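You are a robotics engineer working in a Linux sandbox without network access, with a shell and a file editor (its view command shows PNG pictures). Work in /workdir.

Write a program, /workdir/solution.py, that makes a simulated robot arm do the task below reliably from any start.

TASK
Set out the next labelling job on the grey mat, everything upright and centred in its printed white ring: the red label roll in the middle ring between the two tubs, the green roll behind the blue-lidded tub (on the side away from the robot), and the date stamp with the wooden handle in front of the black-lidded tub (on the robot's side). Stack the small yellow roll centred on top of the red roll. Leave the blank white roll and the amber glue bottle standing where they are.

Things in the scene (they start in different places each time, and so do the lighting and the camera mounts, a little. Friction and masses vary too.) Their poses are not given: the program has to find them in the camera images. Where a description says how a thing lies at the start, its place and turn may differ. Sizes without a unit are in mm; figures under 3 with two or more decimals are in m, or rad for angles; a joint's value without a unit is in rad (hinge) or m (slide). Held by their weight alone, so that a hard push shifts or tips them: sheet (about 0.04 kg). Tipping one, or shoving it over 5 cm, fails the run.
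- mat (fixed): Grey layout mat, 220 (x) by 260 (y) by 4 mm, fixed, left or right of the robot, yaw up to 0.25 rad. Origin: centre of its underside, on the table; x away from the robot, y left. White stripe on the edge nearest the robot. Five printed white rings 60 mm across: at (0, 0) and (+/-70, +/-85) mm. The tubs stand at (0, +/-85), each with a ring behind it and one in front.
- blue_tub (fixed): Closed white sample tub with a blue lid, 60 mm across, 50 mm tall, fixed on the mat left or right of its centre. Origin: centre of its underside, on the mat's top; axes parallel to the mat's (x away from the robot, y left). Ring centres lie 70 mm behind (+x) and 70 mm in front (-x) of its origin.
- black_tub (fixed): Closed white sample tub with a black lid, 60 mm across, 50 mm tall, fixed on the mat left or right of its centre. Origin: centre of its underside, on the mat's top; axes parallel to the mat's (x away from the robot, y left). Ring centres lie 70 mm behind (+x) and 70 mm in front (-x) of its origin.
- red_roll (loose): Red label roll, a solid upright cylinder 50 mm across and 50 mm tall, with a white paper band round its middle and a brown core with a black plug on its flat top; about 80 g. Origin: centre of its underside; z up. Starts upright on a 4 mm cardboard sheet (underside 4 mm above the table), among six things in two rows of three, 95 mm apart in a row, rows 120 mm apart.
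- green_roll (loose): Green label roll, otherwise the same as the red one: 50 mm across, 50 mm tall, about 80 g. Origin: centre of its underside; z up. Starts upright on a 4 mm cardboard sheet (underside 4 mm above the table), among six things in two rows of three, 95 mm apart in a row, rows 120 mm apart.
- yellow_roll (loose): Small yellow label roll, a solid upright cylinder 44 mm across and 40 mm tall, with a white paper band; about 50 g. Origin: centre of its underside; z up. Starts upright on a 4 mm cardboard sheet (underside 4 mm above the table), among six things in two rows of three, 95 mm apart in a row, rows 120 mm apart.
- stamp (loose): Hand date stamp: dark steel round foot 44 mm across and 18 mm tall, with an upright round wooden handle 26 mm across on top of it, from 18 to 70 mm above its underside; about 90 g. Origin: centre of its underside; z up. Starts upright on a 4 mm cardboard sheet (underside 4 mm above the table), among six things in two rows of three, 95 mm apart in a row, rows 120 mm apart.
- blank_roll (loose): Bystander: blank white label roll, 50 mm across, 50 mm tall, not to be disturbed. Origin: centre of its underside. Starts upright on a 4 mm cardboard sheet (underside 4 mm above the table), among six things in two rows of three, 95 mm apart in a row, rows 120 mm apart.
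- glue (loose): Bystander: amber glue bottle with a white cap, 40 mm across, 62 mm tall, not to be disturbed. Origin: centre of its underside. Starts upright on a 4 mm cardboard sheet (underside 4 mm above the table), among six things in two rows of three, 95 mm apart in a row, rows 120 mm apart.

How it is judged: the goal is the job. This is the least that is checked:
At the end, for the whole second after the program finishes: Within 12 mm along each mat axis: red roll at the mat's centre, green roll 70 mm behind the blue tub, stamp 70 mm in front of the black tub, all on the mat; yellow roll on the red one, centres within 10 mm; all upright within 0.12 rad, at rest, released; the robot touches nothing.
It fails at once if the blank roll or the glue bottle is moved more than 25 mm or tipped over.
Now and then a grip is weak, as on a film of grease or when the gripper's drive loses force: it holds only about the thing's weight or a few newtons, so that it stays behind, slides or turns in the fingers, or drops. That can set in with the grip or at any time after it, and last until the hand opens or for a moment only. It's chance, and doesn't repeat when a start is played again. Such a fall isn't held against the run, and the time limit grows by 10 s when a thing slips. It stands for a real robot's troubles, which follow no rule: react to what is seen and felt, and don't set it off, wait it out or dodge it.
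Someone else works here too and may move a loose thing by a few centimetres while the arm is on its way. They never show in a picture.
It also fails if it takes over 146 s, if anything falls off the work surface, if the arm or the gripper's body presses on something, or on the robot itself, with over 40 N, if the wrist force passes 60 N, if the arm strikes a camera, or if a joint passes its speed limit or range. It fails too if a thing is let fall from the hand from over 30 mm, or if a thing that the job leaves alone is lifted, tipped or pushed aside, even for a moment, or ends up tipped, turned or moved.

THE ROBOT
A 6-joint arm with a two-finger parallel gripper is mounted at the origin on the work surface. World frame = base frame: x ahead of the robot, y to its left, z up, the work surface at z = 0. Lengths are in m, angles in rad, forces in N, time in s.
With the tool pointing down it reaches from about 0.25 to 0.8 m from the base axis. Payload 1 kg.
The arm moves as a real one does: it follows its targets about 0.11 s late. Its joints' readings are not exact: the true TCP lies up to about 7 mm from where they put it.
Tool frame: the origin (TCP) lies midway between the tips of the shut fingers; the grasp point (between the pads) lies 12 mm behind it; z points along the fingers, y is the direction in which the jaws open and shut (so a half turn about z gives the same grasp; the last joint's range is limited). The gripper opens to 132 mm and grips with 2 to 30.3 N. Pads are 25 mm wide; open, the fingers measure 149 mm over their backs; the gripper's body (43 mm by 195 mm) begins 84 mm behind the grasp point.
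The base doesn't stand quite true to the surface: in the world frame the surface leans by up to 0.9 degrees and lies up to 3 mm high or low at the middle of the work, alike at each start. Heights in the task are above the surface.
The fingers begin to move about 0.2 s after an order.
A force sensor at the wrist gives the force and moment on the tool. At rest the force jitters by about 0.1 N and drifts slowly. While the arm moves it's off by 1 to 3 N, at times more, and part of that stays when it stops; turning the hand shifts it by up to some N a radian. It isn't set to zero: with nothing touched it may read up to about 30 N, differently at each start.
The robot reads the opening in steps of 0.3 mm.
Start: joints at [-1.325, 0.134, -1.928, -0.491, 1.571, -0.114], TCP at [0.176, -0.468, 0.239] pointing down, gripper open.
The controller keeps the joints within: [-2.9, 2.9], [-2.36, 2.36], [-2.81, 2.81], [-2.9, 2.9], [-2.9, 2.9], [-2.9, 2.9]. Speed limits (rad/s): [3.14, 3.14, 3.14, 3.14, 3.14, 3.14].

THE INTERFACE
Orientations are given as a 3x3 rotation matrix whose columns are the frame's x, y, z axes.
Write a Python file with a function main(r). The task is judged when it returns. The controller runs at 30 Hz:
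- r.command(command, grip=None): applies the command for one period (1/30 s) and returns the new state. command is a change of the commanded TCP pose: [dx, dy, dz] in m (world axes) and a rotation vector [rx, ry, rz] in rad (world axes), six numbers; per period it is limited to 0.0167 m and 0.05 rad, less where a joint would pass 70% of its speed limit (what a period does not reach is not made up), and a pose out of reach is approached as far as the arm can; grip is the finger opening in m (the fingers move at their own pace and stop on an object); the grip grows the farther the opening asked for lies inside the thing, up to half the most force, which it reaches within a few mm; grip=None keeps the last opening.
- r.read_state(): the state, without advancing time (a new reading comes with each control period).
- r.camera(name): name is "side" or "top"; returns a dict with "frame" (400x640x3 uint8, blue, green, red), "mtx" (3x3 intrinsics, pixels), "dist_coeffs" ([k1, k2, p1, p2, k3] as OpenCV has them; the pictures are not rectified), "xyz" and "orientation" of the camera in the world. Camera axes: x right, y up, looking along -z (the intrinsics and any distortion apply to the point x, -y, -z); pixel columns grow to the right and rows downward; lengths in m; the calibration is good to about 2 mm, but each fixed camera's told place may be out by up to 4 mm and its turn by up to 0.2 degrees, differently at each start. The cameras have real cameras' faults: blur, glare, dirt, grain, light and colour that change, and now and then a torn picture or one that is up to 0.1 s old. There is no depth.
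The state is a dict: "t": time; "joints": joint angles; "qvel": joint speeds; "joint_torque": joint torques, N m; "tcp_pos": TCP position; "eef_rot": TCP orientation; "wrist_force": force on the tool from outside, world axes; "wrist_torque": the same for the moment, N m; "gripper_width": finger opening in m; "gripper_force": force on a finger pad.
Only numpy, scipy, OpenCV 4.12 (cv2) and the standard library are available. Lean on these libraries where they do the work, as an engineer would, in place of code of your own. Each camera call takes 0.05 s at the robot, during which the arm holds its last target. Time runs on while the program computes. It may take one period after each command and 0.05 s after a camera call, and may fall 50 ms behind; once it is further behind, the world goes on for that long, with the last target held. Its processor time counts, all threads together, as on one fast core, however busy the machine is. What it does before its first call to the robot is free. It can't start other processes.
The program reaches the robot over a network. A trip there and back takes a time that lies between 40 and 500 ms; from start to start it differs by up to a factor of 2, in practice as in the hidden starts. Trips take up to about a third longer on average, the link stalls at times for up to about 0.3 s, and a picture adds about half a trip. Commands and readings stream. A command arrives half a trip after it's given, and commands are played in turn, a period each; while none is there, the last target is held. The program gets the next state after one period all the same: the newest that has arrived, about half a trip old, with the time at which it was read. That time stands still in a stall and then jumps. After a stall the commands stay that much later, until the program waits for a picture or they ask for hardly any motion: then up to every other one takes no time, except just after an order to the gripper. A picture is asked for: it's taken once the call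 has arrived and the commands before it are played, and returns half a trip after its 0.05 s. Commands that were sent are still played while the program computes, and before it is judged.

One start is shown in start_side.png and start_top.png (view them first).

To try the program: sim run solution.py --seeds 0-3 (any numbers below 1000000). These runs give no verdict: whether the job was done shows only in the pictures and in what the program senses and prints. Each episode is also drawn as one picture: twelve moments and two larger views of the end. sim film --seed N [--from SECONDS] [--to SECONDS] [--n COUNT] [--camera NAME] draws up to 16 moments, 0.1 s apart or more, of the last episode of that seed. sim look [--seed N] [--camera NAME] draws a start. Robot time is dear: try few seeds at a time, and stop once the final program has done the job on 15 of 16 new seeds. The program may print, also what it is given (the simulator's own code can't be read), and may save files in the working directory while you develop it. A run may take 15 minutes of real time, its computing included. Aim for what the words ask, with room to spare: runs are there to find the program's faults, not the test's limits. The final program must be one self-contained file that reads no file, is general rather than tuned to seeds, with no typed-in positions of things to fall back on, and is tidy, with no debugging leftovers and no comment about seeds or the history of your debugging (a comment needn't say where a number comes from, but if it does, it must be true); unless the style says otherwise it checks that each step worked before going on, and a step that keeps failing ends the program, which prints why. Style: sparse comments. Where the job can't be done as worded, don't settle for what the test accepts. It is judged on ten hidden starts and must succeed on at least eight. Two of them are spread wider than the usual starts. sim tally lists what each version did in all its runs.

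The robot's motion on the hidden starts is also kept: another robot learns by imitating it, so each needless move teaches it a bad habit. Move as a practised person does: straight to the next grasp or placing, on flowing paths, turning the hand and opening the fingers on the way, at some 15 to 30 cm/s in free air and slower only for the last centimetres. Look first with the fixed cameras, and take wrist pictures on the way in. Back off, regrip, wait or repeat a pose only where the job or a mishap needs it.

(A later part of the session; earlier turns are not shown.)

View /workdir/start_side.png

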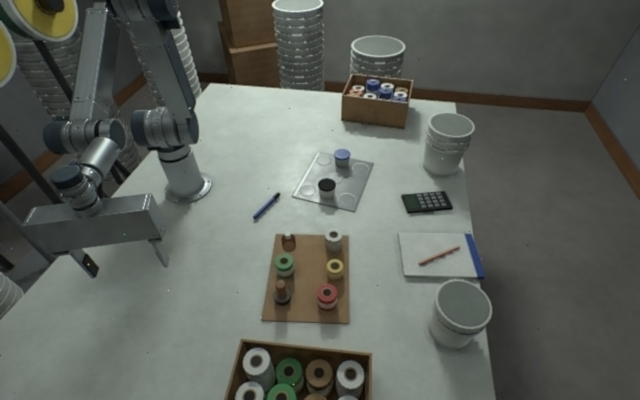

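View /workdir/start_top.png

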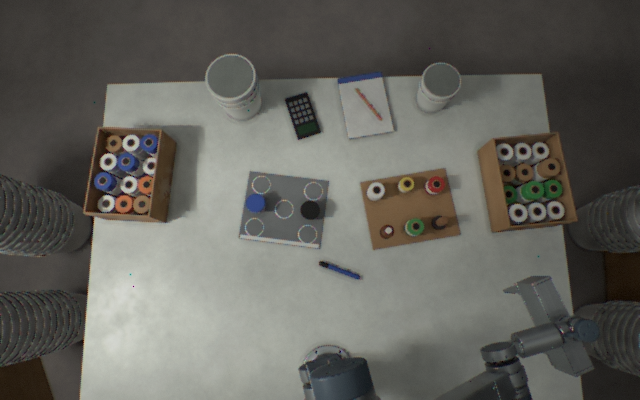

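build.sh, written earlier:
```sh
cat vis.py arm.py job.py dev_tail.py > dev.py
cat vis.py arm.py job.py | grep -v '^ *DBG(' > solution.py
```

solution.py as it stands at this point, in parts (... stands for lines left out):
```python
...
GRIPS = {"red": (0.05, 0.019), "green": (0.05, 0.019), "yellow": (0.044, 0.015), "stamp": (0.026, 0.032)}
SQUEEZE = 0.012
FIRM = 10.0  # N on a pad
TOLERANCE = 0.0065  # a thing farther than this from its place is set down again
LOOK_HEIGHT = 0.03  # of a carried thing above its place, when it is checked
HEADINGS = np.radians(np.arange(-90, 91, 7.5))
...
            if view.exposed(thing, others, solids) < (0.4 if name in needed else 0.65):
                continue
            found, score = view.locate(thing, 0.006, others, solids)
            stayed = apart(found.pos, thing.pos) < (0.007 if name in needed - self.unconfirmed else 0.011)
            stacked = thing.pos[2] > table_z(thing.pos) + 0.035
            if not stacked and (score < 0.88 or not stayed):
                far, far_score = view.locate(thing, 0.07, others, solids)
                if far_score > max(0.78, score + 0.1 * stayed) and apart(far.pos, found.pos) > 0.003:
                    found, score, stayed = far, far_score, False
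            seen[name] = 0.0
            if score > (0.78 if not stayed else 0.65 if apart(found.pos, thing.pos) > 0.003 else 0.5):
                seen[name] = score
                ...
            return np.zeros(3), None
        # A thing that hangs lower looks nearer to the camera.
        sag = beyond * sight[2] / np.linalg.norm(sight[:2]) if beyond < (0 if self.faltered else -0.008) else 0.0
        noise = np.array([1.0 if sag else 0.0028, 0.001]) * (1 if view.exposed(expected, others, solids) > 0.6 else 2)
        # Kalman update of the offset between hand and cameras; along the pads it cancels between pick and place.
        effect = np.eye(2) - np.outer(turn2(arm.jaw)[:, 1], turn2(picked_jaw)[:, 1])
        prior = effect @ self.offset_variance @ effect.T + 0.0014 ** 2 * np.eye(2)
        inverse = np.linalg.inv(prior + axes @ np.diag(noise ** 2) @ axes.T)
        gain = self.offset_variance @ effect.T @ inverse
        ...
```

```bash
cd /workdir; python3 - <<'E'
s=open('job.py').read()
def rep(a,b):
    global s
    assert s.count(a)==1,(s.count(a),a); s=s.replace(a,b)
rep("""            stayed = apart(found.pos, thing.pos) < (0.007 if name in needed - self.unconfirmed else 0.011)
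""","""            slack = 0.007 if name in needed - self.unconfirmed else 0.02 if name == "glue" else 0.011
            stayed = apart(found.pos, thing.pos) < slack
""")
rep("""                if far_score > max(0.78, score + 0.1 * stayed) and apart(far.pos, found.pos) > 0.003:
                    found, score, stayed = far, far_score, False
""","""                if far_score > max(0.78, score + 0.1 * stayed):
                    found, score, stayed = far, far_score, apart(far.pos, thing.pos) < slack
""")
rep("> 0.6 else 2)","> 0.6 else 4)")
rep("0.0014 ** 2","0.0012 ** 2")
rep("TOLERANCE = 0.0065","TOLERANCE = 0.006")
open('job.py','w').write(s)
s=open('vis.py').read()
s='"""Sets out the labelling job: finds the things with the two fixed cameras and moves them onto the mat."""\n'+s
open('vis.py','w').write(s)
E
sh build.sh; wc -l solution.py; awk 'length>120{print FILENAME":"FNR": "length}' solution.py; cat solution.py | sed -n 1,520p
```

```bash
cd /workdir; sed -n '521,$p' solution.py | head -c 29000
```

```text
1189 solution.py
solution.py:196: 124
solution.py:216: 126
solution.py:270: 128
solution.py:276: 123
solution.py:387: 126
solution.py:395: 123
solution.py:480: 124
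solution.py:521: 123
solution.py:546: 123
solution.py:732: 121
"""Sets out the labelling job: finds the things with the two fixed cameras and moves them onto the mat."""
from collections import Counter
from dataclasses import dataclass
from itertools import product

import cv2
import numpy as np
from scipy import fft
from scipy.ndimage import map_coordinates
from scipy.optimize import least_squares, minimize
from scipy.spatial.transform import Rotation

cv2.setNumThreads(1)

UP = np.array([0.0, 0.0, 1.0])
PAD = 0.004  # thickness of the mat and of the sheet
WORK = (0.22, 0.78, -0.56, 0.56)  # x and y range that is searched
SURFACE = (-0.002, -0.008, -0.0078)  # table height at (0.5, 0), and its slopes along x and y
SHEET = (0.22, 0.28)
RINGS = np.array([[0, 0], [0.07, 0.085], [0.07, -0.085], [-0.07, 0.085], [-0.07, -0.085]])

# Light on the faces turned up, glare on them, light on the other faces, and haze in the lens.
LIGHTS = ((1.0, 0, 0.65, 0), (0.9, 0, 0.4, 0), (1.0, 0.05, 1.0, 0), (0.55, 0, 0.5, 0), (0.6, 0, 0.85, 0),
          (1.0, 0.3, 0.55, 0), (1.0, 0.75, 0.6, 0), (1.0, 0, 0.65, 0.3), (1.0, 0, 0.65, 0.55))

# Colours are blue, green, red as a share of the table's brightness.
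WHITE, BLACK, CORE, WOOD = (1.0, 1.0, 1.0), (0.25, 0.25, 0.26), (0.42, 0.55, 0.7), (0.35, 0.47, 0.68)
CARD_HUE = 0.22  # strength of the cardboard's colour


class Failure(Exception):
    """The job cannot go on."""


class Mishap(Exception):
    """A step went wrong and can be tried again."""


def roll_shape(radius, h, colour):
    return [(radius, 0, 0.24 * h, colour), (radius, 0.24 * h, 0.76 * h, WHITE), (radius, 0.76 * h, h, colour),
            (0.0125, h, h, CORE), (0.0098, h, h, BLACK)]


# Each shape is a stack of cylinders: radius, bottom, top, colour.
SHAPES = {
    "red": roll_shape(0.025, 0.05, (0.32, 0.33, 0.8)),
    "green": roll_shape(0.025, 0.05, (0.42, 0.69, 0.4)),
    "yellow": roll_shape(0.022, 0.04, (0.44, 0.82, 0.92)),
    "blank": roll_shape(0.025, 0.05, WHITE),
    "glue": [(0.02, 0, 0.046, (0.27, 0.37, 0.54)), (0.009, 0.046, 0.062, WHITE)],
    "stamp": [(0.022, 0, 0.018, (0.19, 0.2, 0.22)), (0.013, 0.018, 0.07, WOOD)],
    "blue tub": [(0.03, 0, 0.042, WHITE), (0.03, 0.042, 0.05, (0.8, 0.42, 0.28))],
    "black tub": [(0.03, 0, 0.042, WHITE), (0.03, 0.042, 0.05, BLACK)],
}
ROLLS = ("red", "green", "yellow", "blank")
LOOSE = ROLLS + ("glue", "stamp")


def table_z(p):
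    return SURFACE[0] + SURFACE[1] * (p[0] - 0.5) + SURFACE[2] * p[1]


def on_table(p, height=PAD):
    return np.array([p[0], p[1], table_z(p) + height])


def turn2(angle):
    c, s = np.cos(angle), np.sin(angle)
    return np.array([[c, -s], [s, c]])


def apart(a, b):
    return np.linalg.norm(a[:2] - b[:2])


def circle(radius, n=20):
    a = np.arange(n) * 2 * np.pi / n
    return radius * np.c_[np.cos(a), np.sin(a)]


@dataclass
class Thing:
    name: str
    pos: np.ndarray
    axis: np.ndarray = None

    def __post_init__(self):
        self.shape = SHAPES[self.name]
        self.radius = self.shape[0][0]
        self.height = self.shape[-1][2]
        if self.axis is None:
            self.axis = UP
        self.upright = self.axis[2] > 0.9
        self.middle = self.pos + self.axis * self.height / 2

    def rims(self):
        """The lower and upper rim of each cylinder, as world points."""
        u = np.cross(self.axis, [0.31, 0.95, 0.05])
        u /= np.linalg.norm(u)
        ring = circle(1.0) @ np.array([u, np.cross(self.axis, u)])
        return np.array([[self.pos + z * self.axis + r * ring for z in (lo, hi)] for r, lo, hi, _ in self.shape])

    def columns(self):
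        """Upright cylinders that enclose the thing: centre, radius and the height of the top."""
        if self.upright:
            return [(self.pos, r, self.pos[2] + hi) for r, lo, hi, _ in self.shape if hi > lo]
        return [(self.middle, np.hypot(self.radius, self.height / 2), self.middle[2] + self.radius)]

    @property
    def top(self):
        return max(column[2] for column in self.columns())

    def palette(self, light, glare, side_light, haze):
        """Expected colours of the side and the end of each cylinder."""
        colours = np.array([part[3] for part in self.shape])
        gloss = np.array([[0.25 if part[3] == WOOD else 1.0] for part in self.shape])
        lit, shaded = light * colours + glare * gloss * (0.9 - 0.65 * colours), side_light * colours
        faces = (shaded, lit) if abs(self.axis[2]) > 0.7 else (0.85 * lit, shaded)
        return opponent(np.float32(np.stack(faces, 1) * (1 - haze) + haze)).reshape(-1, 3)


def opponent(bgr):
    """Brightness and two colour differences."""
    return cv2.transform(bgr, np.array([[0.25, 0.45, 0.3], [0, -0.8, 0.8], [-0.7, 0.35, 0.35]], np.float32))


class View:
    """One picture with its camera model; fix is a correction of the told turn and place."""

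    def __init__(self, shot, fix=np.zeros(6), palettes=(), empty=None):
        self.shot = shot
        self.empty = empty
        self.palettes = dict(palettes)
        self.correct(fix)
        grid = np.mgrid[0.25:0.7:15j, -0.5:0.5:30j, 0:0:1j].reshape(3, -1).T
        u, v = np.clip(self.project(grid), 0, [639, 399]).astype(int).T
        samples = shot["frame"][v, u].astype(np.float32)
        order = np.argsort(samples.sum(1))
        self.white = np.maximum(np.median(samples[order[len(order) // 2:-len(order) // 10]], 0), 1)
        self.image = opponent(shot["frame"] / self.white)

    def correct(self, fix):
        self.fix = fix.copy()
        self.eye = self.shot["xyz"] + fix[3:]
        self.axes = Rotation.from_rotvec(fix[:3]).as_matrix() @ self.shot["orientation"] * [1, -1, -1]

    def project(self, points):
        local = (np.reshape(points, (-1, 3)) - self.eye) @ self.axes
        pixels = cv2.projectPoints(local, np.zeros(3), np.zeros(3), self.shot["mtx"], self.shot["dist_coeffs"])[0]
        return pixels.reshape(np.shape(points)[:-1] + (2,))

    def ray(self, pixel):
        x, y = cv2.undistortPoints(np.array([[pixel]], float), self.shot["mtx"], self.shot["dist_coeffs"])[0, 0]
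        return self.axes @ [x, y, 1.0]

    def point_at(self, pixel, height):
        """The point seen at a pixel, given its height above the table."""
        ray = self.ray(pixel)
        rise = ray[2] - SURFACE[1] * ray[0] - SURFACE[2] * ray[1]
        return self.eye + ray * (table_z(self.eye) + height - self.eye[2]) / rise

    def plan(self, layer, step, corner=(0, 0)):
        """A layer of the picture mapped onto the work area: rows along x, columns along y."""
        x, y = np.mgrid[WORK[0]:WORK[1]:8 * step, WORK[2]:WORK[3]:8 * step]
        coarse = np.float32(self.project(np.dstack([x, y, table_z((x, y)) + PAD])) - corner)
        pixels = cv2.warpAffine(coarse, 8 * np.eye(2, 3), (8 * x.shape[1] - 7, 8 * x.shape[0] - 7))
        return cv2.remap(layer, pixels, None, cv2.INTER_LINEAR)

    def bare(self, sheet):
        """A plain picture of the empty sheet on the table."""
        outline = np.int32(16 * self.project(np.array([on_table(corner) for corner in sheet])))
        inside = cv2.fillConvexPoly(np.zeros(self.image.shape[:2], np.uint8), outline, 1, shift=4)
        around = cv2.dilate(inside, np.ones((21, 21), np.uint8)) - inside
        card, table = (np.median(self.image[mask > 0], 0) for mask in (inside, around))
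        return cv2.GaussianBlur(np.where(inside[..., None], card, table), (0, 0), 1.2)

    def sprite(self, thing):
        """How much of each pixel the side and the end of each cylinder cover, and the origin's pixel."""
        rims = self.project(thing.rims())
        corner = np.floor(rims.min((0, 1, 2))) - 5
        w, h = (np.ceil(rims.max((0, 1, 2))) + 6 - corner).astype(int)
        faces = np.zeros((4 * h, 4 * w), np.uint8)
        rims = np.round(((rims - corner) * 4 + 1.5) * 16).astype(np.int32)
        facing = int(thing.axis @ (self.eye - thing.pos) > 0)
        for i in range(len(rims))[::1 if facing else -1]:
            cv2.fillConvexPoly(faces, cv2.convexHull(rims[i].reshape(-1, 2)), 2 * i + 1, shift=4)
            cv2.fillConvexPoly(faces, rims[i, facing], 2 * i + 2, shift=4)
        shares = np.eye(2 * len(rims) + 1, dtype=np.float32)[:, 1:][faces]
        shares = cv2.GaussianBlur(cv2.resize(shares, (w, h), interpolation=cv2.INTER_AREA), (0, 0), 0.7)
        return shares, self.project(thing.pos) - corner

    def learn(self, thing, mask):
        """Note the colours that the thing's faces have in this camera."""
        shares, origin = self.sprite(thing)
        shift = np.c_[np.eye(2), origin - self.project(thing.pos)]
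        image, empty, seen = (cv2.warpAffine(layer, shift, shares.shape[1::-1]) for layer in (self.image, self.empty, mask))
        cover = shares.sum(2)
        inside = cover * seen > 0.7
        usual = thing.palette(1.0, 0.1, 0.6, 0)
        misfit = (image - (1 - cover[..., None]) * empty - shares @ usual)[inside]
        a = shares[inside]
        self.palettes[thing.name] = usual + np.linalg.solve(a.T @ a + 0.7 * np.eye(len(usual)), a.T @ misfit)

    def visible(self, thing, others=(), solids=()):
        """Mask of the pixels not hidden by nearer things or by convex solids."""
        mask = np.ones(self.image.shape[:2], np.uint8)
        reach = np.linalg.norm(thing.pos - self.eye)
        nearer = [rim for o in others if np.linalg.norm(o.pos - self.eye) < reach for rim in o.rims()]
        for points in [*nearer, *solids]:
            hull = cv2.convexHull(np.round(self.project(points.reshape(-1, 3)) * 16).astype(np.int32))
            cv2.fillConvexPoly(mask, hull, 0, shift=4)
        return cv2.erode(mask, np.ones((3, 3), np.uint8)).astype(np.float32)

    def without(self, things):
        """The picture with the things painted out."""
        hole = cv2.dilate((self.visible(things[0], solids=[t.rims() for t in things]) == 0).astype(np.uint8), np.ones((3, 3)))
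        return opponent(cv2.inpaint(self.shot["frame"], hole, 3, cv2.INPAINT_NS) / self.white)

    def exposed(self, thing, others, solids):
        """The share of the thing that is in sight."""
        shares, origin = self.sprite(thing)
        shift = np.c_[np.eye(2), origin - self.project(thing.pos)]
        seen = cv2.warpAffine(self.visible(thing, others, solids), shift, shares.shape[1::-1])
        return (seen * shares.sum(2)).sum() / shares.sum()

    def match(self, thing, reach, mask, palettes, close=False):
        """How well each colouring of the thing explains what differs from the empty scene, round its place.

        Returns the scores and the origin's pixel for score [0, 0]. A close match takes the thing's backdrop
        from this picture, shadows included.
        """
        shares, origin = self.sprite(thing)
        cover = shares.sum(2)
        h, w = cover.shape
        span = np.ceil(np.abs(self.project(thing.pos + np.c_[circle(reach, 8), np.zeros(8)])
                              - self.project(thing.pos)).max(0)).astype(int) + 1
        corner = np.round(self.project(thing.pos) - origin).astype(int) - span
        size = [w, h] + 2 * span

        def cut(layer):
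            return cv2.warpAffine(layer, np.c_[np.eye(2), -corner], tuple(size), flags=cv2.INTER_NEAREST)

        image, empty, seen = cut(self.image), cut(self.empty), cut(mask)
        weight = np.maximum(cover, 0.5 * cv2.dilate(cover, np.ones((3, 3), np.uint8)))
        outside = seen * np.pad(weight < 0.1, [(span[1],) * 2, (span[0],) * 2], constant_values=True)
        shade = (image[..., 0] / (empty[..., 0] + 1e-3))[outside > 0]
        image /= np.clip(np.median(shade), 0.6, 1.3) if shade.size else 1
        if close:
            empty += (cv2.GaussianBlur((image - empty) * outside[..., None], (0, 0), 1.5)
                      / (cv2.GaussianBlur(outside, (0, 0), 1.5)[..., None] + 1e-3))
        elif thing.name not in ("stamp", "glue"):  # those two are told by their outline
            weight = cover ** 1.5

        grid = [fft.next_fast_len(n, True) for n in size[::-1]]

        def spectrum(layers):
            return fft.rfft2(np.asarray(layers, np.float32), grid)

        def window(spectra):
            return fft.irfft2(spectra, grid)[..., :2 * span[1] + 1, :2 * span[0] + 1]

        # The expected change is the sprite less what it covers. The means are discounted in part.
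        # Brightness counts for less on a lying thing, whose curved side is unevenly lit.
        emphasis = np.float32([1 if thing.upright else 0.35, 1, 1])
        change, hidden = (seen * (emphasis * layer).transpose(2, 0, 1) for layer in (image - empty, empty))
        sprites = np.einsum("hwf,pfc->pchw", shares, emphasis * np.float32(palettes))
        f_seen, f_change, f_hidden = spectrum(seen), spectrum(change), spectrum(hidden)
        f_cc, f_ch, f_hh = spectrum([(a * b).sum(0) for a, b in ((change, change), (change, hidden), (hidden, hidden))])
        k_0, k_1, k_2 = spectrum([weight * cover ** n for n in range(3)]).conj()
        k_sprite, k_covered, k_square = (spectrum(weight * k).conj() for k in (sprites, cover * sprites, (sprites ** 2).sum(1)))
        area = np.maximum(window(f_seen * k_0), 0.1)
        discount = np.float32([0.95, 0.55, 0.55])[:, None, None] / area
        sum_c, sum_s = window(f_change * k_0), window(f_seen * k_sprite - f_hidden * k_1)
        cov = window((f_change * k_sprite).sum(1) - f_ch * k_1) - (discount * sum_s * sum_c).sum(1)
        var_c = window(f_cc * k_0) - (discount * sum_c ** 2).sum(0)
        var_s = window(f_seen * k_square - 2 * (f_hidden * k_covered).sum(1) + f_hh * k_2) - (discount * sum_s ** 2).sum(1)
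        var_s = np.maximum(var_s, 0.002 * area)
        scores = cov / np.sqrt(var_s * np.maximum(var_c, 0.6 * var_s))
        return scores * np.clip(area / (0.3 * weight.sum()), 0, 1), corner + origin

    def locate(self, thing, reach, others=(), solids=(), within=None):
        """The thing where it fits best within reach of its place, at the same height, and its score."""
        height = thing.pos[2] - table_z(thing.pos)
        mask = self.visible(thing, others, solids)
        palettes = [thing.palette(*light) for light in LIGHTS]
        if thing.name in self.palettes and thing.upright:
            palettes.append(self.palettes[thing.name])
        scores, origin = self.match(thing, reach, mask, palettes)

        def outline(xy):
            pixels = self.project(np.c_[xy, table_z(xy.T) + height])
            return np.round(pixels - origin).astype(np.int32)

        allowed = np.full(scores.shape[1:], within is None, np.uint8)
        if within is not None:
            cv2.fillPoly(allowed, [outline(within)], 1)
        for o in others:
            if abs(o.pos[2] - thing.pos[2]) < 0.03:
                cv2.fillConvexPoly(allowed, outline(o.pos[:2] + circle(0.8 * (o.radius + thing.radius))), 0)
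        scores *= allowed
        choice = scores.max((1, 2)).argmax()
        pixel, best = peak(scores[choice])
        thing = Thing(thing.name, self.point_at(origin + pixel, height), thing.axis)
        scores, origin = self.match(thing, 0.004, mask, [palettes[choice]], close=True)
        return Thing(thing.name, self.point_at(origin + peak(scores[0])[0], height), thing.axis), best


def peak(score):
    """Sub-pixel column and row of the maximum, and its value."""
    _, best, _, (u, v) = cv2.minMaxLoc(score[1:-1, 1:-1])
    s = score[v:v + 3, u:u + 3].astype(float)
    slope = np.array([s[1, 2] - s[1, 0], s[2, 1] - s[0, 1]]) / 2
    twist = (s[0, 0] + s[2, 2] - s[0, 2] - s[2, 0]) / 4
    bend = np.array([[s[1, 0] + s[1, 2] - 2 * best, twist], [twist, s[0, 1] + s[2, 1] - 2 * best]])
    return np.array([u, v]) + 1 + np.clip(-np.linalg.pinv(bend) @ slope, -0.7, 0.7), best


def mat_point(mat, local):
    """World points on the mat's top; mat is x, y and yaw."""
    x, y = (np.asarray(local) @ turn2(mat[2]).T + mat[:2]).T
    return np.array([x, y, table_z((x, y)) + PAD]).T


def best_pose(response, step, yaws):
    """The x, y and yaw at which a plan of responses, made for each yaw, is highest."""
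    peaks = [(cv2.minMaxLoc(response(yaw)), yaw) for yaw in yaws]
    (_, _, _, (u, v)), yaw = max(peaks, key=lambda found: found[0][1])
    return np.array([WORK[0] + v * step, WORK[2] + u * step, yaw])


def polish(cost, pose):
    simplex = pose + np.r_[np.zeros((1, 3)), np.diag([0.003, 0.003, 0.02])]
    return minimize(cost, pose, method="Nelder-Mead", options=dict(initial_simplex=simplex, xatol=2e-4, fatol=1e-3))


def find_mat(views):
    """Rough pose of the pattern of five rings."""
    step = 0.002
    radius = np.hypot(*np.mgrid[-20:21, -20:21]) * step
    ring, disc = np.exp(-0.5 * ((radius - 0.029) / 0.002) ** 2), radius < 0.038
    rings = 0
    for view in views:
        light = cv2.GaussianBlur(view.plan(view.image[..., 0], step), (0, 0), 0.8)
        ridge = np.clip(cv2.morphologyEx(light, cv2.MORPH_TOPHAT, np.ones((7, 7))), 0, 0.1)
        rings = rings + cv2.dilate(cv2.filter2D(ridge, -1, ring / ring.sum() - disc / disc.sum()), np.ones((3, 3)))

    def response(yaw):
        return sum(cv2.warpAffine(rings, np.c_[np.eye(2), -d[::-1] / step], rings.shape[::-1], flags=cv2.INTER_NEAREST)
                   for d in RINGS @ turn2(yaw).T)

    return best_pose(response, step, np.arange(-0.51, 0.52, 0.03))


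def fit_mat(view, mat):
    """Refined pose of the mat in one view, and the contrast of its rings there."""
    tubs = [Thing("blue tub", mat_point(mat, (0, y))) for y in (0.085, -0.085)]
    mask = cv2.erode(view.visible(tubs[0], solids=[t.rims() for t in tubs]), np.ones((5, 5)))
    local = np.array([(RINGS[:, None] + circle(r, 36)).reshape(-1, 2) for r in (0.029, 0.021, 0.037)])
    light = cv2.GaussianBlur(view.image[..., 0], (0, 0), 0.6)

    def sample(image, pose):
        pixels = view.project(mat_point(pose, local.reshape(-1, 2)))
        return map_coordinates(image, pixels.T[::-1], order=1).reshape(3, -1)

    local = local[:, sample(mask, mat).min(0) > 0.5]

    def cost(pose):
        on, inner, outer = sample(light, pose)
        return -np.mean(np.tanh((on - (inner + outer) / 2) / 0.3))

    offsets = np.mgrid[-0.016:0.017:0.004, -0.016:0.017:0.004, 0:1].reshape(3, -1).T
    fit = polish(cost, min(mat + offsets, key=cost))
    return fit.x, -fit.fun


def find_sheet(views):
    """Corners of the cardboard sheet."""
    step = 0.005
    brown = sum(np.clip(view.plan(view.image[..., 1] + view.image[..., 2], step), 0, 0.2) for view in views)
    offsets = np.mgrid[-42:43, -42:43].transpose(1, 2, 0) * step

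    def response(yaw):
        beyond = (np.abs(offsets @ turn2(yaw)) - np.array(SHEET) / 2).max(2)
        return cv2.filter2D(brown, -1, (beyond < 0) * 2.0 - (beyond < 0.025), borderType=cv2.BORDER_CONSTANT)

    def corners(pose, margin=0.0):
        return pose[:2] + (np.array([[-1, -1], [1, -1], [1, 1], [-1, 1]]) * (np.array(SHEET) / 2 + margin)) @ turn2(pose[2]).T

    def along_edges(pose, margin):
        ends = corners(pose, margin)
        points = np.linspace(ends, np.roll(ends, 1, 0), 20).reshape(-1, 2)
        return map_coordinates(brown, (points - WORK[::2]).T / step, order=1).mean()

    start = best_pose(response, step, np.arange(-0.9, 0.91, 0.05))
    return corners(polish(lambda pose: sum(along_edges(pose, m) - along_edges(pose, -m) for m in (0.003, 0.008)), start).x)


def roll_doubt(view, name, place, sheet):
    """How unlike the roll's top a place looks, in hue and in having a plug; the cardboard sets the contrast."""
    def colours(xy, height):
        u, v = np.clip(view.project(np.c_[xy, table_z(xy.T) + height]), 0, [639, 399]).round().astype(int).T
        return view.image[v, u]

    thing = Thing(name, on_table(place))
    around = place + circle(0.045)
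    around = np.array([p for p in around if cv2.pointPolygonTest(np.float32(sheet), tuple(p), False) > 0] or around)
    gain = CARD_HUE / max(np.linalg.norm(np.median(colours(around, PAD), 0)[1:]), 0.04)
    rim, plug = (gain * colours(place + circle(radius), PAD + thing.height) for radius in (0.017, 0.003))
    hue_error = np.linalg.norm((np.median(rim, 0) - thing.palette(1.0, 0.1, 0.6, 0)[1])[1:])
    plug_contrast = np.percentile(np.linalg.norm(rim - plug.mean(0), axis=1), 25)
    return 0.3 * hue_error + max(0.2 - plug_contrast, 0)


def find_things(views, sheet):
    """Rough places of the six things on the sheet: the assignment that suits both views best."""
    step, trusts = 0.002, (0.65, 0.35)
    maps = []
    for name in LOOSE:
        thing = Thing(name, on_table(sheet.mean(0)))
        palettes = [thing.palette(*light) for light in LIGHTS if light[0] > 0.8]
        total = 0
        for view, trust in zip(views, trusts):
            scores, origin = view.match(thing, 0.19, view.visible(thing), palettes)
            total = total + trust * cv2.dilate(view.plan(np.float32(scores.max(0)), step, origin), np.ones((3, 3)))
        maps.append(cv2.GaussianBlur(total, (0, 0), 1.0))
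    on_sheet = cv2.fillConvexPoly(np.zeros_like(maps[0], np.uint8), np.int32((sheet - WORK[::2])[:, ::-1] / step), 1)
    on_sheet = cv2.erode(on_sheet, np.ones((13, 13)))
    places, scores = np.zeros((len(LOOSE), 5, 2)), np.zeros((len(LOOSE), 5))
    for i, plan in enumerate(maps):
        allowed = on_sheet.copy()
        for k in range(5):
            _, scores[i, k], _, (u, v) = cv2.minMaxLoc(plan, allowed)
            places[i, k] = WORK[0] + v * step, WORK[2] + u * step
            cv2.circle(allowed, (u, v), round(0.03 / step), 0, -1)
            if LOOSE[i] in ROLLS:
                scores[i, k] -= np.dot(trusts, [roll_doubt(view, LOOSE[i], places[i, k], sheet) for view in views])
    rows, picks = np.arange(len(LOOSE)), np.indices((5,) * len(LOOSE)).reshape(len(LOOSE), -1).T
    first, second = np.triu_indices(len(LOOSE), 1)
    layouts = places[rows, picks]
    spacing = np.linalg.norm(layouts[:, first] - layouts[:, second], axis=2)
    clashes = np.interp(spacing, (0.04, 0.045, 0.065), (1, 0.15, 0)).sum(1)
    best = (scores[rows, picks].sum(1) - clashes).argmax()
    if clashes[best] > 0.5 or scores[rows, picks[best]].min() < 0.35:
        raise Mishap(f"{LOOSE[scores[rows, picks[best]].argmin()]} is not in sight")
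    return [Thing(name, on_table(place)) for name, place in zip(LOOSE, layouts[best])]


class Scene:
    """What is known about the mat and the things, from a picture of each fixed camera."""

    def __init__(self, top_shot, side_shot):
        self.top, self.side = views = View(top_shot), View(side_shot)
        rough = find_mat(views)
        mats, contrasts = zip(*(fit_mat(view, rough) for view in views))
        if max(contrasts) < 0.1:
            raise Mishap("the mat's rings are not in sight")
        if min(contrasts) > 0.06:
            for view, mat in zip(views, mats):
                view.correct(np.r_[0, 0, 0, (np.mean(mats, 0) - mat)[:2], 0])
            mats = [np.r_[np.mean(mats, 0)[:2], mat[2]] for mat in mats]
        self.sheet = find_sheet(views)
        for view in views:
            view.empty = view.bare(self.sheet)
        guesses = find_things(views, self.sheet)
        pixels, noise = [], []
        for view, mat, contrast in zip(views, mats, contrasts):
            things, scores = zip(*(view.locate(g, 0.006, [o for o in guesses if o is not g]) for g in guesses))
            pixels.append(view.project(np.r_[[thing.pos for thing in things], mat_point(mat, RINGS)]))
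            noise.append(np.r_[0.2 + 6 * np.maximum(0.75 - np.array(scores), 0), [0.2 if contrast > 0.06 else 4.0] * 5])
        noise = np.array(noise)
        noise[:, LOOSE.index("stamp")] += 0.1, 0.7
        noise[:, LOOSE.index("glue")] += 0.2, 1.8
        self.adjust(np.array(pixels), noise[..., None], np.r_[mats[0], np.ravel([g.pos[:2] for g in guesses])])

        def blueness(view, y):
            u, v = view.project(mat_point(self.mat, (0, y) + circle(0.015)) + 0.05 * UP).round().astype(int).T
            return -np.median(view.image[v, u, 1:].sum(1))

        blue = max((0.085, -0.085), key=lambda y: sum(blueness(view, y) for view in views))
        self.tubs = [Thing("blue tub", mat_point(self.mat, (0, blue))), Thing("black tub", mat_point(self.mat, (0, -blue)))]
        self.rings = {name: mat_point(self.mat, local)
                      for name, local in (("red", (0, 0)), ("green", (0.07, blue)), ("stamp", (-0.07, -blue)))}
        for view in views:
            view.empty = view.without(list(self.things.values()))
            for thing in self.things.values():
                view.learn(thing, view.visible(thing, self.others(thing.name)))

    def adjust(self, pixels, noise, start):
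        """Fit both cameras' poses, the mat and the things together, so that the two views agree."""
        spread = np.tile([0.0017] * 3 + [0.002] * 3, 2)
        top, side = self.top, self.side

        def misfit(x):
            top.correct(x[:6])
            side.correct(x[6:12])
            points = np.r_[[on_table(p) for p in x[15:].reshape(-1, 2)], mat_point(x[12:15], RINGS)]
            errors = (np.array([top.project(points), side.project(points)]) - pixels) / noise
            return np.r_[x[:12] / spread, np.ravel(errors)]

        fit = least_squares(misfit, np.r_[np.zeros(12), start], loss="soft_l1", f_scale=2.0, x_scale=0.001, ftol=1e-3)
        self.misfit = np.abs(misfit(fit.x)).max()
        self.mat = fit.x[12:15]
        self.things = {name: Thing(name, on_table(p)) for name, p in zip(LOOSE, fit.x[15:].reshape(-1, 2))}

    def view(self, camera, shot):
        first = self.top if camera == "top" else self.side
        return View(shot, first.fix, first.palettes, first.empty)

    def others(self, *names):
        return [thing for name, thing in self.things.items() if name not in names] + self.tubs

    def support(self, pos):
        """Height above the table of the mat or the sheet at a place."""
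        on_mat = (np.abs((pos[:2] - self.mat[:2]) @ turn2(self.mat[2])) < [0.11, 0.13]).all()
        on_sheet = cv2.pointPolygonTest(self.sheet.astype(np.float32), tuple(pos[:2]), False) > 0
        return PAD if on_mat or on_sheet else 0.0

    def free_spot(self, name):
        """The place on the sheet that is farthest from the other things."""
        a, b, _, d = self.sheet
```

```text
        spots = np.array([on_table(a + u * (b - a) + v * (d - a)) for u, v in product(np.linspace(0.2, 0.8, 9), repeat=2)])
        return spots[gaps(spots[:, None], self.others(name)).min(1).argmax()]

    def resting(self, name, middle, heading=None):
        """The thing standing at a place, or lying there with its top towards a heading."""
        height = self.support(middle)
        if heading is None:
            return Thing(name, on_table(middle, height))
        thing = Thing(name, np.zeros(3), np.array([np.cos(heading), np.sin(heading), 0]))
        return Thing(name, on_table(middle, height + thing.radius) - thing.middle, thing.axis)

    def search(self, name, views, solids, others):
        """Look all over the work area for a thing standing, perched on another or lying; returns it and its score."""
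        area = np.array([[WORK[0], -0.52], [WORK[1], -0.52], [WORK[1], 0.52], [WORK[0], 0.52]])

        def judge(thing):
            fits = [view.locate(thing, 0.006, others, solids) for view in views
                    if view.exposed(thing, others, solids) > 0.5]
            if not fits:
                return thing, 0.0
            score = np.mean([fit[1] for fit in fits]) - 20 * max(apart(fits[0][0].pos, fits[-1][0].pos) - 0.005, 0)
            return fits[0][0], score - (0.08 if len(fits) == 1 else 0)

        def sweep(view, heading):
            for y in (-0.26, 0.26):
                middle = view.locate(self.resting(name, np.array([0.5, y]), heading), 0.28, others, solids, area)[0].middle
                yield judge(self.resting(name, middle, heading))

        def best(fits):
            return max(fits, key=lambda fit: fit[1])

        fit = best([*sweep(views[0], None), *sweep(views[1], None)])
        if fit[1] < 0.88:
            perches = [Thing(name, np.r_[o.pos[:2], o.top]) for o in others if o.upright and o.radius > 0.024]
            fit = best([fit] + [judge(views[0].locate(p, 0.025, others, solids)[0]) for p in perches])
        if fit[1] < 0.88:
            lying = best(f for heading in np.radians(range(0, 360, 45)) for f in sweep(views[0], heading))
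            for turns in (range(0, 360, 15), range(-9, 10, 3)):
                middle, (x, y, _) = lying[0].middle, lying[0].axis
                lying = best(judge(self.resting(name, middle, np.arctan2(y, x) + turn)) for turn in np.radians(turns))
            fit = best([fit, lying])
        return fit


DT = 1 / 30
SPEED, ACCEL, TURN_RATE = 0.28, 0.8, 1.1
ARM_ERROR = (0.002, 0.0011, 0.0034)  # true TCP less its reading: outward, round the base, up
FINGER = 0.0085


def pointing_down(jaw):
    """Tool orientation whose jaws open along the world heading jaw."""
    c, s = np.cos(jaw), np.sin(jaw)
    return Rotation.from_matrix([[-s, c, 0], [c, s, 0], [0, 0, -1.0]])


def arm_error(pos):
    return np.r_[turn2(np.arctan2(pos[1], pos[0])) @ ARM_ERROR[:2], ARM_ERROR[2]]


def box(xs, ys, zs):
    return np.array([(x, y, z) for x in xs for y in ys for z in zs])


def hand_points(opening):
    """Points on the fingers and on the gripper's body, in the tool frame."""
    inner, outer = opening / 2, opening / 2 + FINGER
    return np.r_[box((-0.0125, 0, 0.0125), (-outer, -inner, inner, outer), (0, -0.04)),
                 box((-0.022, 0.022), np.linspace(-0.098, 0.098, 7), (-0.096, -0.13))]


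def gaps(points, obstacles):
    """Gap between each set of points and each obstacle; room above an obstacle counts for less."""
    out = []
    for thing in obstacles:
        apart = []
        for centre, radius, top in thing.columns():
            offset = points - centre
            apart.append(np.maximum(np.hypot(offset[..., 0], offset[..., 1]) - radius, 0.7 * (points[..., 2] - top)))
        out.append(np.min(apart, 0).min(-1))
    return np.stack(out, -1)


def rounded(corners, blend):
    """Evenly spaced points along a polyline whose corners are cut by arcs."""
    corners = [p for i, p in enumerate(corners) if i == 0 or np.linalg.norm(p - corners[i - 1]) > 1e-4]
    out = [corners[0]]
    u = np.linspace(0, 1, 60)[:, None]
    for i in range(1, len(corners) - 1):
        a, b, c = corners[i - 1:i + 2]
        shares = (1.0 if i == 1 else 0.5, 1.0 if i == len(corners) - 2 else 0.5)
        ends = [b + (p - b) * min(share, blend / np.linalg.norm(p - b)) for p, share in zip((a, c), shares)]
        out.extend((1 - u) ** 2 * ends[0] + 2 * u * (1 - u) * b + u ** 2 * ends[1])
    out = np.array([*out, corners[-1]])
    along = np.r_[0, np.cumsum(np.linalg.norm(np.diff(out, axis=0), axis=1))]
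    even = np.linspace(0, along[-1], max(int(along[-1] / 0.003), 30))
    return np.array([np.interp(even, along, column) for column in out.T]).T


def smoothstep(u):
    u = np.clip(u, 0, 1)
    return u * u * (3 - 2 * u)


def timing(path, angles, speed, arrival):
    """The fractional index into the path for each control period."""
    steps = np.diff(path, axis=0)
    ds = np.maximum(np.hypot(np.linalg.norm(steps, axis=1), np.diff(angles) * 0.8 * SPEED / TURN_RATE), 1e-6)
    s = np.r_[0, np.cumsum(ds)]
    bend = np.linalg.norm(np.diff(steps / ds[:, None], axis=0), axis=1) / ds[1:]
    v = np.r_[0, np.minimum(speed, np.sqrt(1.5 * ACCEL / (bend + 1e-6))), 0]
    v = np.minimum(v, arrival + 4 * (s[-1] - s))
    v = np.sqrt((v ** 2 + 2 * ACCEL * np.abs(s[:, None] - s)).min(1))
    t = np.r_[0, np.cumsum(2 * ds / (v[1:] + v[:-1]))]
    along = np.interp(np.arange(-2, np.ceil(t[-1] / DT) + 4) * DT, t, s)
    return np.interp(np.convolve(along, np.ones(3) / 3, "valid")[2:], s, np.arange(len(s)))


class Arm:
    """Streams poses to the robot; pos, rot and opening are the last ones ordered."""

    def __init__(self, robot):
        self.robot = robot
        self.offset = np.zeros(3)
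        self.state = robot.read_state()
        self.pos = self.tcp
        self.rot = Rotation.from_matrix(self.state["eef_rot"])
        self.opening = self.width

    @property
    def tcp(self):
        return self.state["tcp_pos"] + arm_error(self.state["tcp_pos"]) + self.offset

    @property
    def width(self):
        return self.state["gripper_width"]

    @property
    def upward_force(self):
        return self.state["wrist_force"][2]

    @property
    def jaw(self):
        """The jaws' heading, unwrapped as the last joint has it."""
        y = self.rot.apply([0, 1, 0])
        rough = self.state["joints"][0] - self.state["joints"][5] - np.pi / 2
        return rough + (np.arctan2(y[1], y[0]) - rough + np.pi) % (2 * np.pi) - np.pi

    def recalibrate(self, shift):
        """Take note that the cameras see the hand this much farther than was thought."""
        self.offset = self.offset + shift
        self.pos = self.pos + shift

    def step(self, pos, rot, opening=None):
        if opening == self.opening:
            opening = None
        shift = pos - arm_error(pos) - (self.pos - arm_error(self.pos))
        self.state = self.robot.command(np.r_[shift, (rot * self.rot.inv()).as_rotvec()], opening)
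        self.pos, self.rot = pos, rot
        self.opening = self.opening if opening is None else opening

    def wait(self, periods, until=lambda: False, opening=None):
        """Hold the pose; True if the condition came about in time."""
        for _ in range(periods):
            self.step(self.pos, self.rot, opening)
            if until():
                return True
        return False

    def picture(self, camera):
        shot = self.robot.camera(camera)
        self.state = self.robot.read_state()
        return shot

    def follow(self, path, rot=None, turned=None, openings=None, speed=SPEED, arrival=0.1, stop=None, brake=0):
        """Run along a path; turned is the share of the turn made at each point. False if stop cut it short."""
        start = self.rot
        turn = np.zeros(3) if rot is None else (rot * start.inv()).as_rotvec()
        turned = np.linspace(0, 1, len(path)) if turned is None else turned
        table, knots = np.c_[path, turned], np.arange(len(path))

        def go(index):
            *pos, share = (np.interp(index, knots, column) for column in table.T)
            opening = None if openings is None else openings[int(index)]
            self.step(np.array(pos), Rotation.from_rotvec(share * turn) * start, opening)

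        indices = timing(path, turned * np.linalg.norm(turn), speed, arrival)
        for tick, index in enumerate(indices):
            go(index)
            if stop and stop():
                for later in tick + np.cumsum(np.linspace(1, 0, brake + 2)[1:-1]):
                    go(np.interp(later, np.arange(len(indices)), indices))
                return False
        return True

    def move_to_height(self, z):
        self.follow(rounded([self.pos, np.r_[self.pos[:2], z]], 0))

    def descend(self, goal, close_to=None, **how):
        """Go down to a place, making up any sideways difference first; the fingers may start closing on arrival."""
        over = np.r_[goal[:2], self.pos[2] - min(0.015, 0.5 * (self.pos[2] - goal[2]))]
        path = rounded([self.pos, over, goal], 0.015)
        openings = None if close_to is None else np.where(path[:, 2] < goal[2] + 0.005, close_to, self.opening)
        return self.follow(path, openings=openings, **how)

    def travel(self, goal, rot, obstacles, opening=None, load=None, stop=None):
        """Swing over to a pose on the lowest arc that clears the obstacles; load is points in the tool frame."""
        opening = self.opening if opening is None else opening
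        turn = (rot * self.rot.inv()).as_rotvec()
        span = np.linalg.norm((goal - self.pos)[:2])
        for level, blend in product(goal[2] + np.arange(0.01 if span > 0.06 else 0, 0.2, 0.008), (0.12, 0.06)):
            path = rounded([self.pos, np.r_[self.pos[:2], max(level, self.pos[2])], np.r_[goal[:2], level], goal], blend)
            gone = np.linalg.norm((path - self.pos)[:, :2], axis=1)
            progress = gone / span if span > 0.06 else np.linspace(-0.3, 1, len(path))
            turned = smoothstep((progress - 0.04) / 0.92)
            openings = np.where(progress > 0.25, opening, self.opening)
            sizes = {size: hand_points(size) if load is None else np.r_[hand_points(self.width), load]
                     for size in (opening, self.opening)}
            frames = (Rotation.from_rotvec(turned[::2, None] * turn) * self.rot).as_matrix()
            points = path[::2, None] + np.einsum("nij,npj->npi", frames, [sizes[size] for size in openings[::2]])
            gap = gaps(points, obstacles)
            out, left = gone[::2, None], span - gone[::2, None]
            wanted = np.minimum(0.02, np.minimum(gap[0] + 0.15 * out, gap[-1] + 0.15 * left)) - 0.002
            if (gap >= wanted).all():
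                break
        return self.follow(path, rot, turned, openings, stop=stop, brake=6)

    def solids(self):
        """Convex outlines of the fingers, the gripper's body and the wrist, which hide what is behind them."""
        inner, outer = self.width / 2, self.width / 2 + FINGER
        parts = [box((-0.0125, 0.0125), (side * inner, side * outer), (0, -0.1)) for side in (-1, 1)]
        parts.append(box((-0.024, 0.024), (-0.1, 0.1), (-0.088, -0.17)))
        parts = [self.tcp + self.rot.apply(part) for part in parts]
        wrist = self.tcp + self.rot.apply([0, 0, -0.23])
        base = Rotation.from_euler("z", self.state["joints"][0])
        forearm = box((-0.2, -0.13), (-0.085, -0.025), (-0.03, 0.03))
        links = [box((-0.13, 0.035), (-0.035, 0.035), (-0.06, 0.04)),
                 box((-0.2, -0.12), (-0.12, 0.03), (-0.04, 0.04)),
                 np.r_[forearm, forearm + [-0.22, 0, 0.32]]]
        return parts + [wrist + base.apply(link) for link in links]


JOBS = ("red", "green", "stamp", "yellow")
# Width of the part that is gripped, and the fingertips' height above the thing's underside.
GRIPS = {"red": (0.05, 0.019), "green": (0.05, 0.019), "yellow": (0.044, 0.015), "stamp": (0.026, 0.032)}
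SQUEEZE = 0.012
FIRM = 10.0  # N on a pad
TOLERANCE = 0.006  # a thing farther than this from its place is set down again
LOOK_HEIGHT = 0.03  # of a carried thing above its place, when it is checked
HEADINGS = np.radians(np.arange(-90, 91, 7.5))
MARGINS = (0.018, 0.014, 0.01, 0.007)  # between a finger and the thing, on the way down
ATTEMPTS = 6


def bearing(vector):
    return np.arctan2(vector[1], vector[0])


def leaning(jaw, towards):
    """Tool orientation with the hand leaning 45 degrees towards a level direction."""
    return Rotation.from_rotvec(np.cross(UP, towards) * np.pi / 4) * pointing_down(jaw)


class Job:
    def __init__(self, robot):
        self.arm = Arm(robot)
        self.scene = self.first_look()
        self.things = self.scene.things
        self.unconfirmed = set()
        self.just_found = set()
        self.faltered = False
        self.offset_variance = 0.0025 ** 2 * np.eye(2)

    def say(self, text):
        print(f"{self.arm.state['t']:5.1f} s  {text}")

    # Looking

    def first_look(self):
        for _ in range(ATTEMPTS):
            try:
                scene = Scene(self.arm.picture("top"), self.arm.picture("side"))
                if scene.misfit < 8:
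                    return scene
                trouble = "the two cameras disagree"
            except Mishap as why:
                trouble = str(why)
            self.say(trouble)
        raise Failure(trouble)

    def view(self, camera):
        return self.scene.view(camera, self.arm.picture(camera))

    def track(self, view, names, needed):
        """Update the things' places from a picture; returns the scores of those in sight, 0 for any not found."""
        seen = {}
        solids = self.arm.solids()
        for name in names:
            thing, others = self.things[name], self.scene.others(name)
            if view.exposed(thing, others, solids) < (0.4 if name in needed else 0.65):
                continue
            found, score = view.locate(thing, 0.006, others, solids)
            slack = 0.007 if name in needed - self.unconfirmed else 0.02 if name == "glue" else 0.011
            stayed = apart(found.pos, thing.pos) < slack
            stacked = thing.pos[2] > table_z(thing.pos) + 0.035
            if not stacked and (score < 0.88 or not stayed):
                far, far_score = view.locate(thing, 0.07, others, solids)
                if far_score > max(0.78, score + 0.1 * stayed):
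                    found, score, stayed = far, far_score, apart(far.pos, thing.pos) < slack
            seen[name] = 0.0
            if score > (0.78 if not stayed else 0.65 if apart(found.pos, thing.pos) > 0.003 else 0.5):
                seen[name] = score
                if not stayed:
                    self.say(f"{name} is {1000 * apart(found.pos, thing.pos):.0f} mm from where it was")
                if not stayed or name in self.unconfirmed:
                    self.things[name] = found
        return seen

    def check(self, name):
        """Look at everything, with the top camera too in case of doubt; name and what was just set down must show."""
        needed = self.unconfirmed | {name}
        before = dict(self.things)
        seen = self.track(self.view("side"), LOOSE, needed)

        def in_doubt(name):
            if name not in seen:
                return name in needed
            least = 0.8 if name in self.unconfirmed else 0.1 if name in JOBS else 0
            return seen[name] < least or apart(self.things[name].pos, before[name].pos) > 0.004

        solids = self.arm.solids()
        doubtful = [n for n in LOOSE if in_doubt(n) and self.scene.top.exposed(self.things[n], (), solids) > 0.5]
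        from_top = self.track(self.view("top"), doubtful, needed) if doubtful else {}
        needed |= {n for n in JOBS if from_top.get(n) == 0}
        self.unconfirmed = {n for n in needed - self.just_found if not seen.get(n) and not from_top.get(n)}
        if self.unconfirmed:
            raise Mishap(f"{' and '.join(sorted(self.unconfirmed))} not seen where expected")

    def search(self):
        """Find the things whose places are in doubt, drawing the arm back if it hides them."""
        arm = self.arm
        self.rise()
        for attempt, enough in enumerate((0.8, 0.73, 0.67)):
            if attempt == 1:
                aside = np.array([0.2, np.copysign(0.3, arm.pos[1]), 0.17])
                arm.travel(aside, pointing_down(-np.pi + (aside[1] > 0) * 0.7), self.scene.others())
            arm.wait(6, opening=max(arm.opening, 0.07))
            views = self.view("top"), self.view("side")
            seen = self.track(views[0], [name for name in LOOSE if name not in self.unconfirmed], set())
            self.unconfirmed |= {name for name in JOBS if seen.get(name) == 0} - self.just_found
            for name in sorted(self.unconfirmed):
                thing, score = self.scene.search(name, views, arm.solids(), self.scene.others(*self.unconfirmed))
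                if score > enough:
                    self.things[name] = thing
                    self.unconfirmed.remove(name)
                    self.just_found.add(name)
            if not self.unconfirmed:
                return
        raise Failure(f"{' and '.join(sorted(self.unconfirmed))} cannot be found")

    def sight_load(self, name, hang, picked_jaw):
        """How far the carried thing is from where it should hang: level, and down from slipping (None if unseen)."""
        arm = self.arm
        view = self.view("side")
        expected = Thing(name, arm.tcp + hang)
        others, solids = self.scene.others(name), arm.solids()
        found, score = view.locate(expected, 0.006, others, solids)
        far, far_score = view.locate(expected, 0.03, others, solids)
        if far_score > score + 0.03:
            found, score = far, far_score
        sight = expected.pos - view.eye
        axes = turn2(bearing(sight))
        error = (found.pos - expected.pos)[:2]
        beyond, sideways = error @ axes
        if score < 0.68 or abs(sideways) > 0.012 or beyond > 0.012:
            return np.zeros(3), None
        # A thing that hangs lower looks nearer to the camera.
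        sag = beyond * sight[2] / np.linalg.norm(sight[:2]) if beyond < (0 if self.faltered else -0.008) else 0.0
        noise = np.array([1.0 if sag else 0.0028, 0.001]) * (1 if view.exposed(expected, others, solids) > 0.6 else 4)
        # Kalman update of the offset between hand and cameras; along the pads it cancels between pick and place.
        effect = np.eye(2) - np.outer(turn2(arm.jaw)[:, 1], turn2(picked_jaw)[:, 1])
        prior = effect @ self.offset_variance @ effect.T + 0.0012 ** 2 * np.eye(2)
        inverse = np.linalg.inv(prior + axes @ np.diag(noise ** 2) @ axes.T)
        gain = self.offset_variance @ effect.T @ inverse
        self.offset_variance -= gain @ effect @ self.offset_variance
        arm.recalibrate(np.r_[gain @ error, 0])
        return np.r_[(prior @ inverse - gain) @ error, 0], sag

    # Planning

    def target(self, name):
        red = self.things["red"]
        return red.pos + red.height * UP if name == "yellow" else self.scene.rings[name]

    def in_place(self, name):
        thing, target = self.things[name], self.target(name)
        return thing.upright and apart(thing.pos, target) < TOLERANCE and abs(thing.pos[2] - target[2]) < 0.01

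    def next_move(self, *first):
        """The thing to move next and where to, or None when all are in place."""
        for name in [*first, *sorted(JOBS, key=lambda n: not self.things[n].upright)]:
            if self.in_place(name) or name == "yellow" and not self.in_place("red"):
                continue
            thing, target = self.things[name], self.target(name)
            for other in (self.things[n] for n in JOBS if n != name):
                on_top = other.pos[2] > thing.pos[2] + 0.03 and apart(other.pos, thing.pos) < 0.04
                in_way = other.top > target[2] + 0.01 and apart(other.middle, target) < 0.062
                if on_top or in_way:
                    return other.name, self.scene.free_spot(other.name)
            return name, target
        return None

    def room(self, name, tip, rot, opening):
        return gaps(tip + rot.apply(hand_points(opening)), self.scene.others(name)).min()

    def choose_grip(self, name, tip, jaws, liked, margins):
        """The jaw heading and opening that keep the fingers clear of the neighbours, near the liked heading."""
        choices = []
        for jaw, margin in product(jaws, margins):
            last_joint = bearing(tip) - 0.12 - jaw - np.pi / 2
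            if abs(last_joint) < 2.7 and abs(jaw - self.arm.jaw) < 3.1:
                opening = GRIPS[name][0] + 2 * margin
                gap = self.room(name, tip, pointing_down(jaw), opening)
                choices.append((min(gap, 0.015) + 0.6 * min(margin, gap) - 0.004 * abs(jaw - liked), gap, jaw, opening))
        _, gap, jaw, opening = max(choices, default=(0, 0, 0, 0))
        if gap < 0.002:
            raise Failure(f"no room for the fingers round {name}")
        return jaw, opening

    def placing_grip(self, name, target):
        """Jaw heading and opening for setting down, if possible with the side camera looking between the fingers."""
        across = bearing(target - self.scene.side.eye) - 1.5 * np.pi
        return self.choose_grip(name, target + GRIPS[name][1] * UP, across + HEADINGS, across, (0.008,))

    def room_to_stand_up(self, name, middle, axis):
        """The clearance for standing up a thing that lies like this, by rolling the hand over sideways."""
        supports = {self.scene.support(middle[:2] + d) for d in circle(0.034, 8)}
        sideways = abs(np.cos(bearing(axis) - bearing(middle))) < 0.4
        if len(supports) > 1 or not sideways or not (0.36 < middle[0] < 0.64 and abs(middle[1]) < 0.36):
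            return 0.0
        tip, jaw = on_table(middle, supports.pop() + 0.016), bearing(axis) + np.pi / 2
        return min(self.room(name, tip, leaning(jaw, side * axis), 0.08) for side in (-1, 1))

    def spot_to_stand_up(self, name):
        """The nearest place with room to stand the thing up."""
        grid = np.mgrid[0.38:0.63:0.02, -0.34:0.35:0.02].reshape(2, -1).T
        for spot in sorted(grid, key=lambda p: apart(p, self.things[name].middle)):
            axis = np.r_[turn2(bearing(spot))[:, 1], 0]
            if all(self.room_to_stand_up(name, spot + d, axis) > 0.008 for d in circle(0.008, 4)):
                return spot
        raise Failure(f"no room to stand {name} up")

    # Handling

    def holds(self, name):
        return self.arm.width > GRIPS[name][0] - 0.005

    def open_to(self, opening, share=0.5):
        arm = self.arm
        enough = min(arm.width + share * (opening - arm.width), opening - 0.003)
        if arm.width < enough and not arm.wait(60, lambda: arm.width >= enough, opening):
            raise Failure("the fingers do not open")

    def close_on(self, name, opening):
        """Close the fingers until they hold the thing firmly."""
        arm = self.arm
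        size = GRIPS[name][0]
        for _ in range(2):
            readings = {}

            def closed():
                readings[arm.state["t"]] = arm.width
                still = list(readings.values())[-5:].count(arm.width) == 5
                return arm.width < size + 0.004 and (arm.state["gripper_force"] > FIRM or still)

            arm.wait(45, closed, size - SQUEEZE)
            fits = abs(arm.width - size) < 0.004
            if fits and arm.state["gripper_force"] > FIRM:
                return
            self.say(f"poor grip on {name}: {1000 * arm.width:.0f} mm, {arm.state['gripper_force']:.0f} N")
            self.open_to(opening)
            if not fits:
                break
        raise Mishap(f"no firm grip on {name}")

    def lower(self, goal, load=None, **how):
        """Go down to the goal; False if a lasting contact comes well before it."""
        arm = self.arm

        def dropped():
            return load is not None and not self.holds(load)

        for _ in range(3):
            rest = arm.upward_force
            arrived = arm.descend(goal, stop=lambda: arm.upward_force > rest + 5 or dropped(), **how)
            if dropped():
                arm.move_to_height(arm.tcp[2] + 0.01)
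                raise Mishap(f"{load} slipped out of the fingers")
            if arrived or arm.tcp[2] < goal[2] + 0.004:
                return True
            arm.move_to_height(max(arm.tcp[2] - 0.0005, arm.pos[2]))
            if not arm.wait(8, lambda: arm.upward_force < rest + 1.5):
                break
        return False

    def rise(self):
        """Lift the hand clear of everything near it."""
        top = max([t.top for t in self.scene.others() if apart(t.pos, self.arm.pos) < 0.12] + [0.05])
        if self.arm.pos[2] < top + 0.03:
            self.arm.move_to_height(top + 0.04)

    def approach(self, name, plan):
        """Hover over the thing and look again, until the grasp that plan gives still fits; returns the TCP's goal."""
        arm = self.arm
        for _ in range(ATTEMPTS):
            thing = self.things[name]
            tip, rot, opening = plan(thing)
            room = self.room(name, tip, rot, opening)
            everything = self.scene.others()
            top = max(t.top for t in everything if apart(t.pos, thing.pos) < 0.14)
            arm.travel(np.r_[tip[:2], top + (0.016 if thing.upright else 0.03)], rot, everything, opening)
            self.check(name)
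            shift = self.things[name].pos - thing.pos
            if np.linalg.norm(shift) < 0.008 and self.room(name, tip + shift, rot, opening) > min(room - 0.003, 0.008):
                self.open_to(opening, 1)
                return tip + shift
        raise Mishap(f"{name} does not stay still")

    def grasp(self, name, tip):
        opening = self.arm.opening
        self.just_found.clear()
        if not self.lower(tip, arrival=0.04, close_to=GRIPS[name][0] - SQUEEZE):
            self.open_to(opening, 1)
            raise Mishap(f"the fingers struck something on the way down to {name}")
        self.close_on(name, opening)
        return opening

    def carry(self, name, goal, rot, opening, lift=0.0):
        """Take the gripped thing over to a pose; False if it stayed behind at the lift."""
        arm = self.arm
        start, start_rot = arm.pos, arm.rot
        load = arm.rot.inv().apply(self.things[name].rims()[0, :, ::2].reshape(-1, 3) - start)

        def failing():
            weak = arm.state["gripper_force"] < FIRM
            self.faltered |= weak
            return not self.holds(name) or weak and apart(arm.pos, start) < 0.015

        for regrips_left in (2, 1, 0):
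            self.faltered = False
            if lift:
                arm.move_to_height(start[2] + lift)
            if arm.travel(goal, rot, self.scene.others(name), load=load, stop=failing) and not arm.wait(3, failing):
                return True
            arm.wait(30, lambda: not self.holds(name) or np.linalg.norm(arm.tcp - arm.pos) < 0.003)
            if arm.wait(3, lambda: not self.holds(name)):
                self.unconfirmed.add(name)
                if apart(arm.pos, start) > 0.05:
                    raise Mishap(f"{name} slipped out of the fingers")
                self.say(f"{name} stayed behind")
                return False
            self.say(f"the grip on {name} is weak: putting it back")
            self.lower(start, name, rot=start_rot, arrival=0.015, speed=0.04)
            self.open_to(opening)
            if regrips_left:
                self.grasp(name, start)
        raise Mishap(f"no firm grip on {name}")

    def transfer(self, name, target):
        """Pick an upright thing and set it down at its target."""
        arm = self.arm
        depth = GRIPS[name][1] * UP
        liked = self.placing_grip(name, target)[0]

        def plan(thing):
            jaw, opening = self.choose_grip(name, thing.pos + depth, liked + HEADINGS, liked, MARGINS)
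            return thing.pos + depth, pointing_down(jaw), opening

        tip = self.approach(name, plan)
        move = self.next_move(name)
        if move is None or move[0] != name:
            return
        target = move[1]
        jaw, release = self.placing_grip(name, target)
        opening = self.grasp(name, tip)
        hang, picked_jaw = self.things[name].pos - arm.pos, arm.jaw
        # This low, the fingertips are beside the thing and not above it even if it slips out.
        height = min(LOOK_HEIGHT, self.things[name].height + hang[2] - 0.003)
        if not self.carry(name, target - hang + height * UP, pointing_down(jaw), opening):
            return
        error, sag = self.sight_load(name, hang, picked_jaw)
        goal = target - hang - error - 0.0007 * UP
        if sag or self.faltered:
            self.say(f"{name} may have slid in the fingers: feeling for the surface")
            if sag is not None and sag < height - 0.012:
                self.lowe
```

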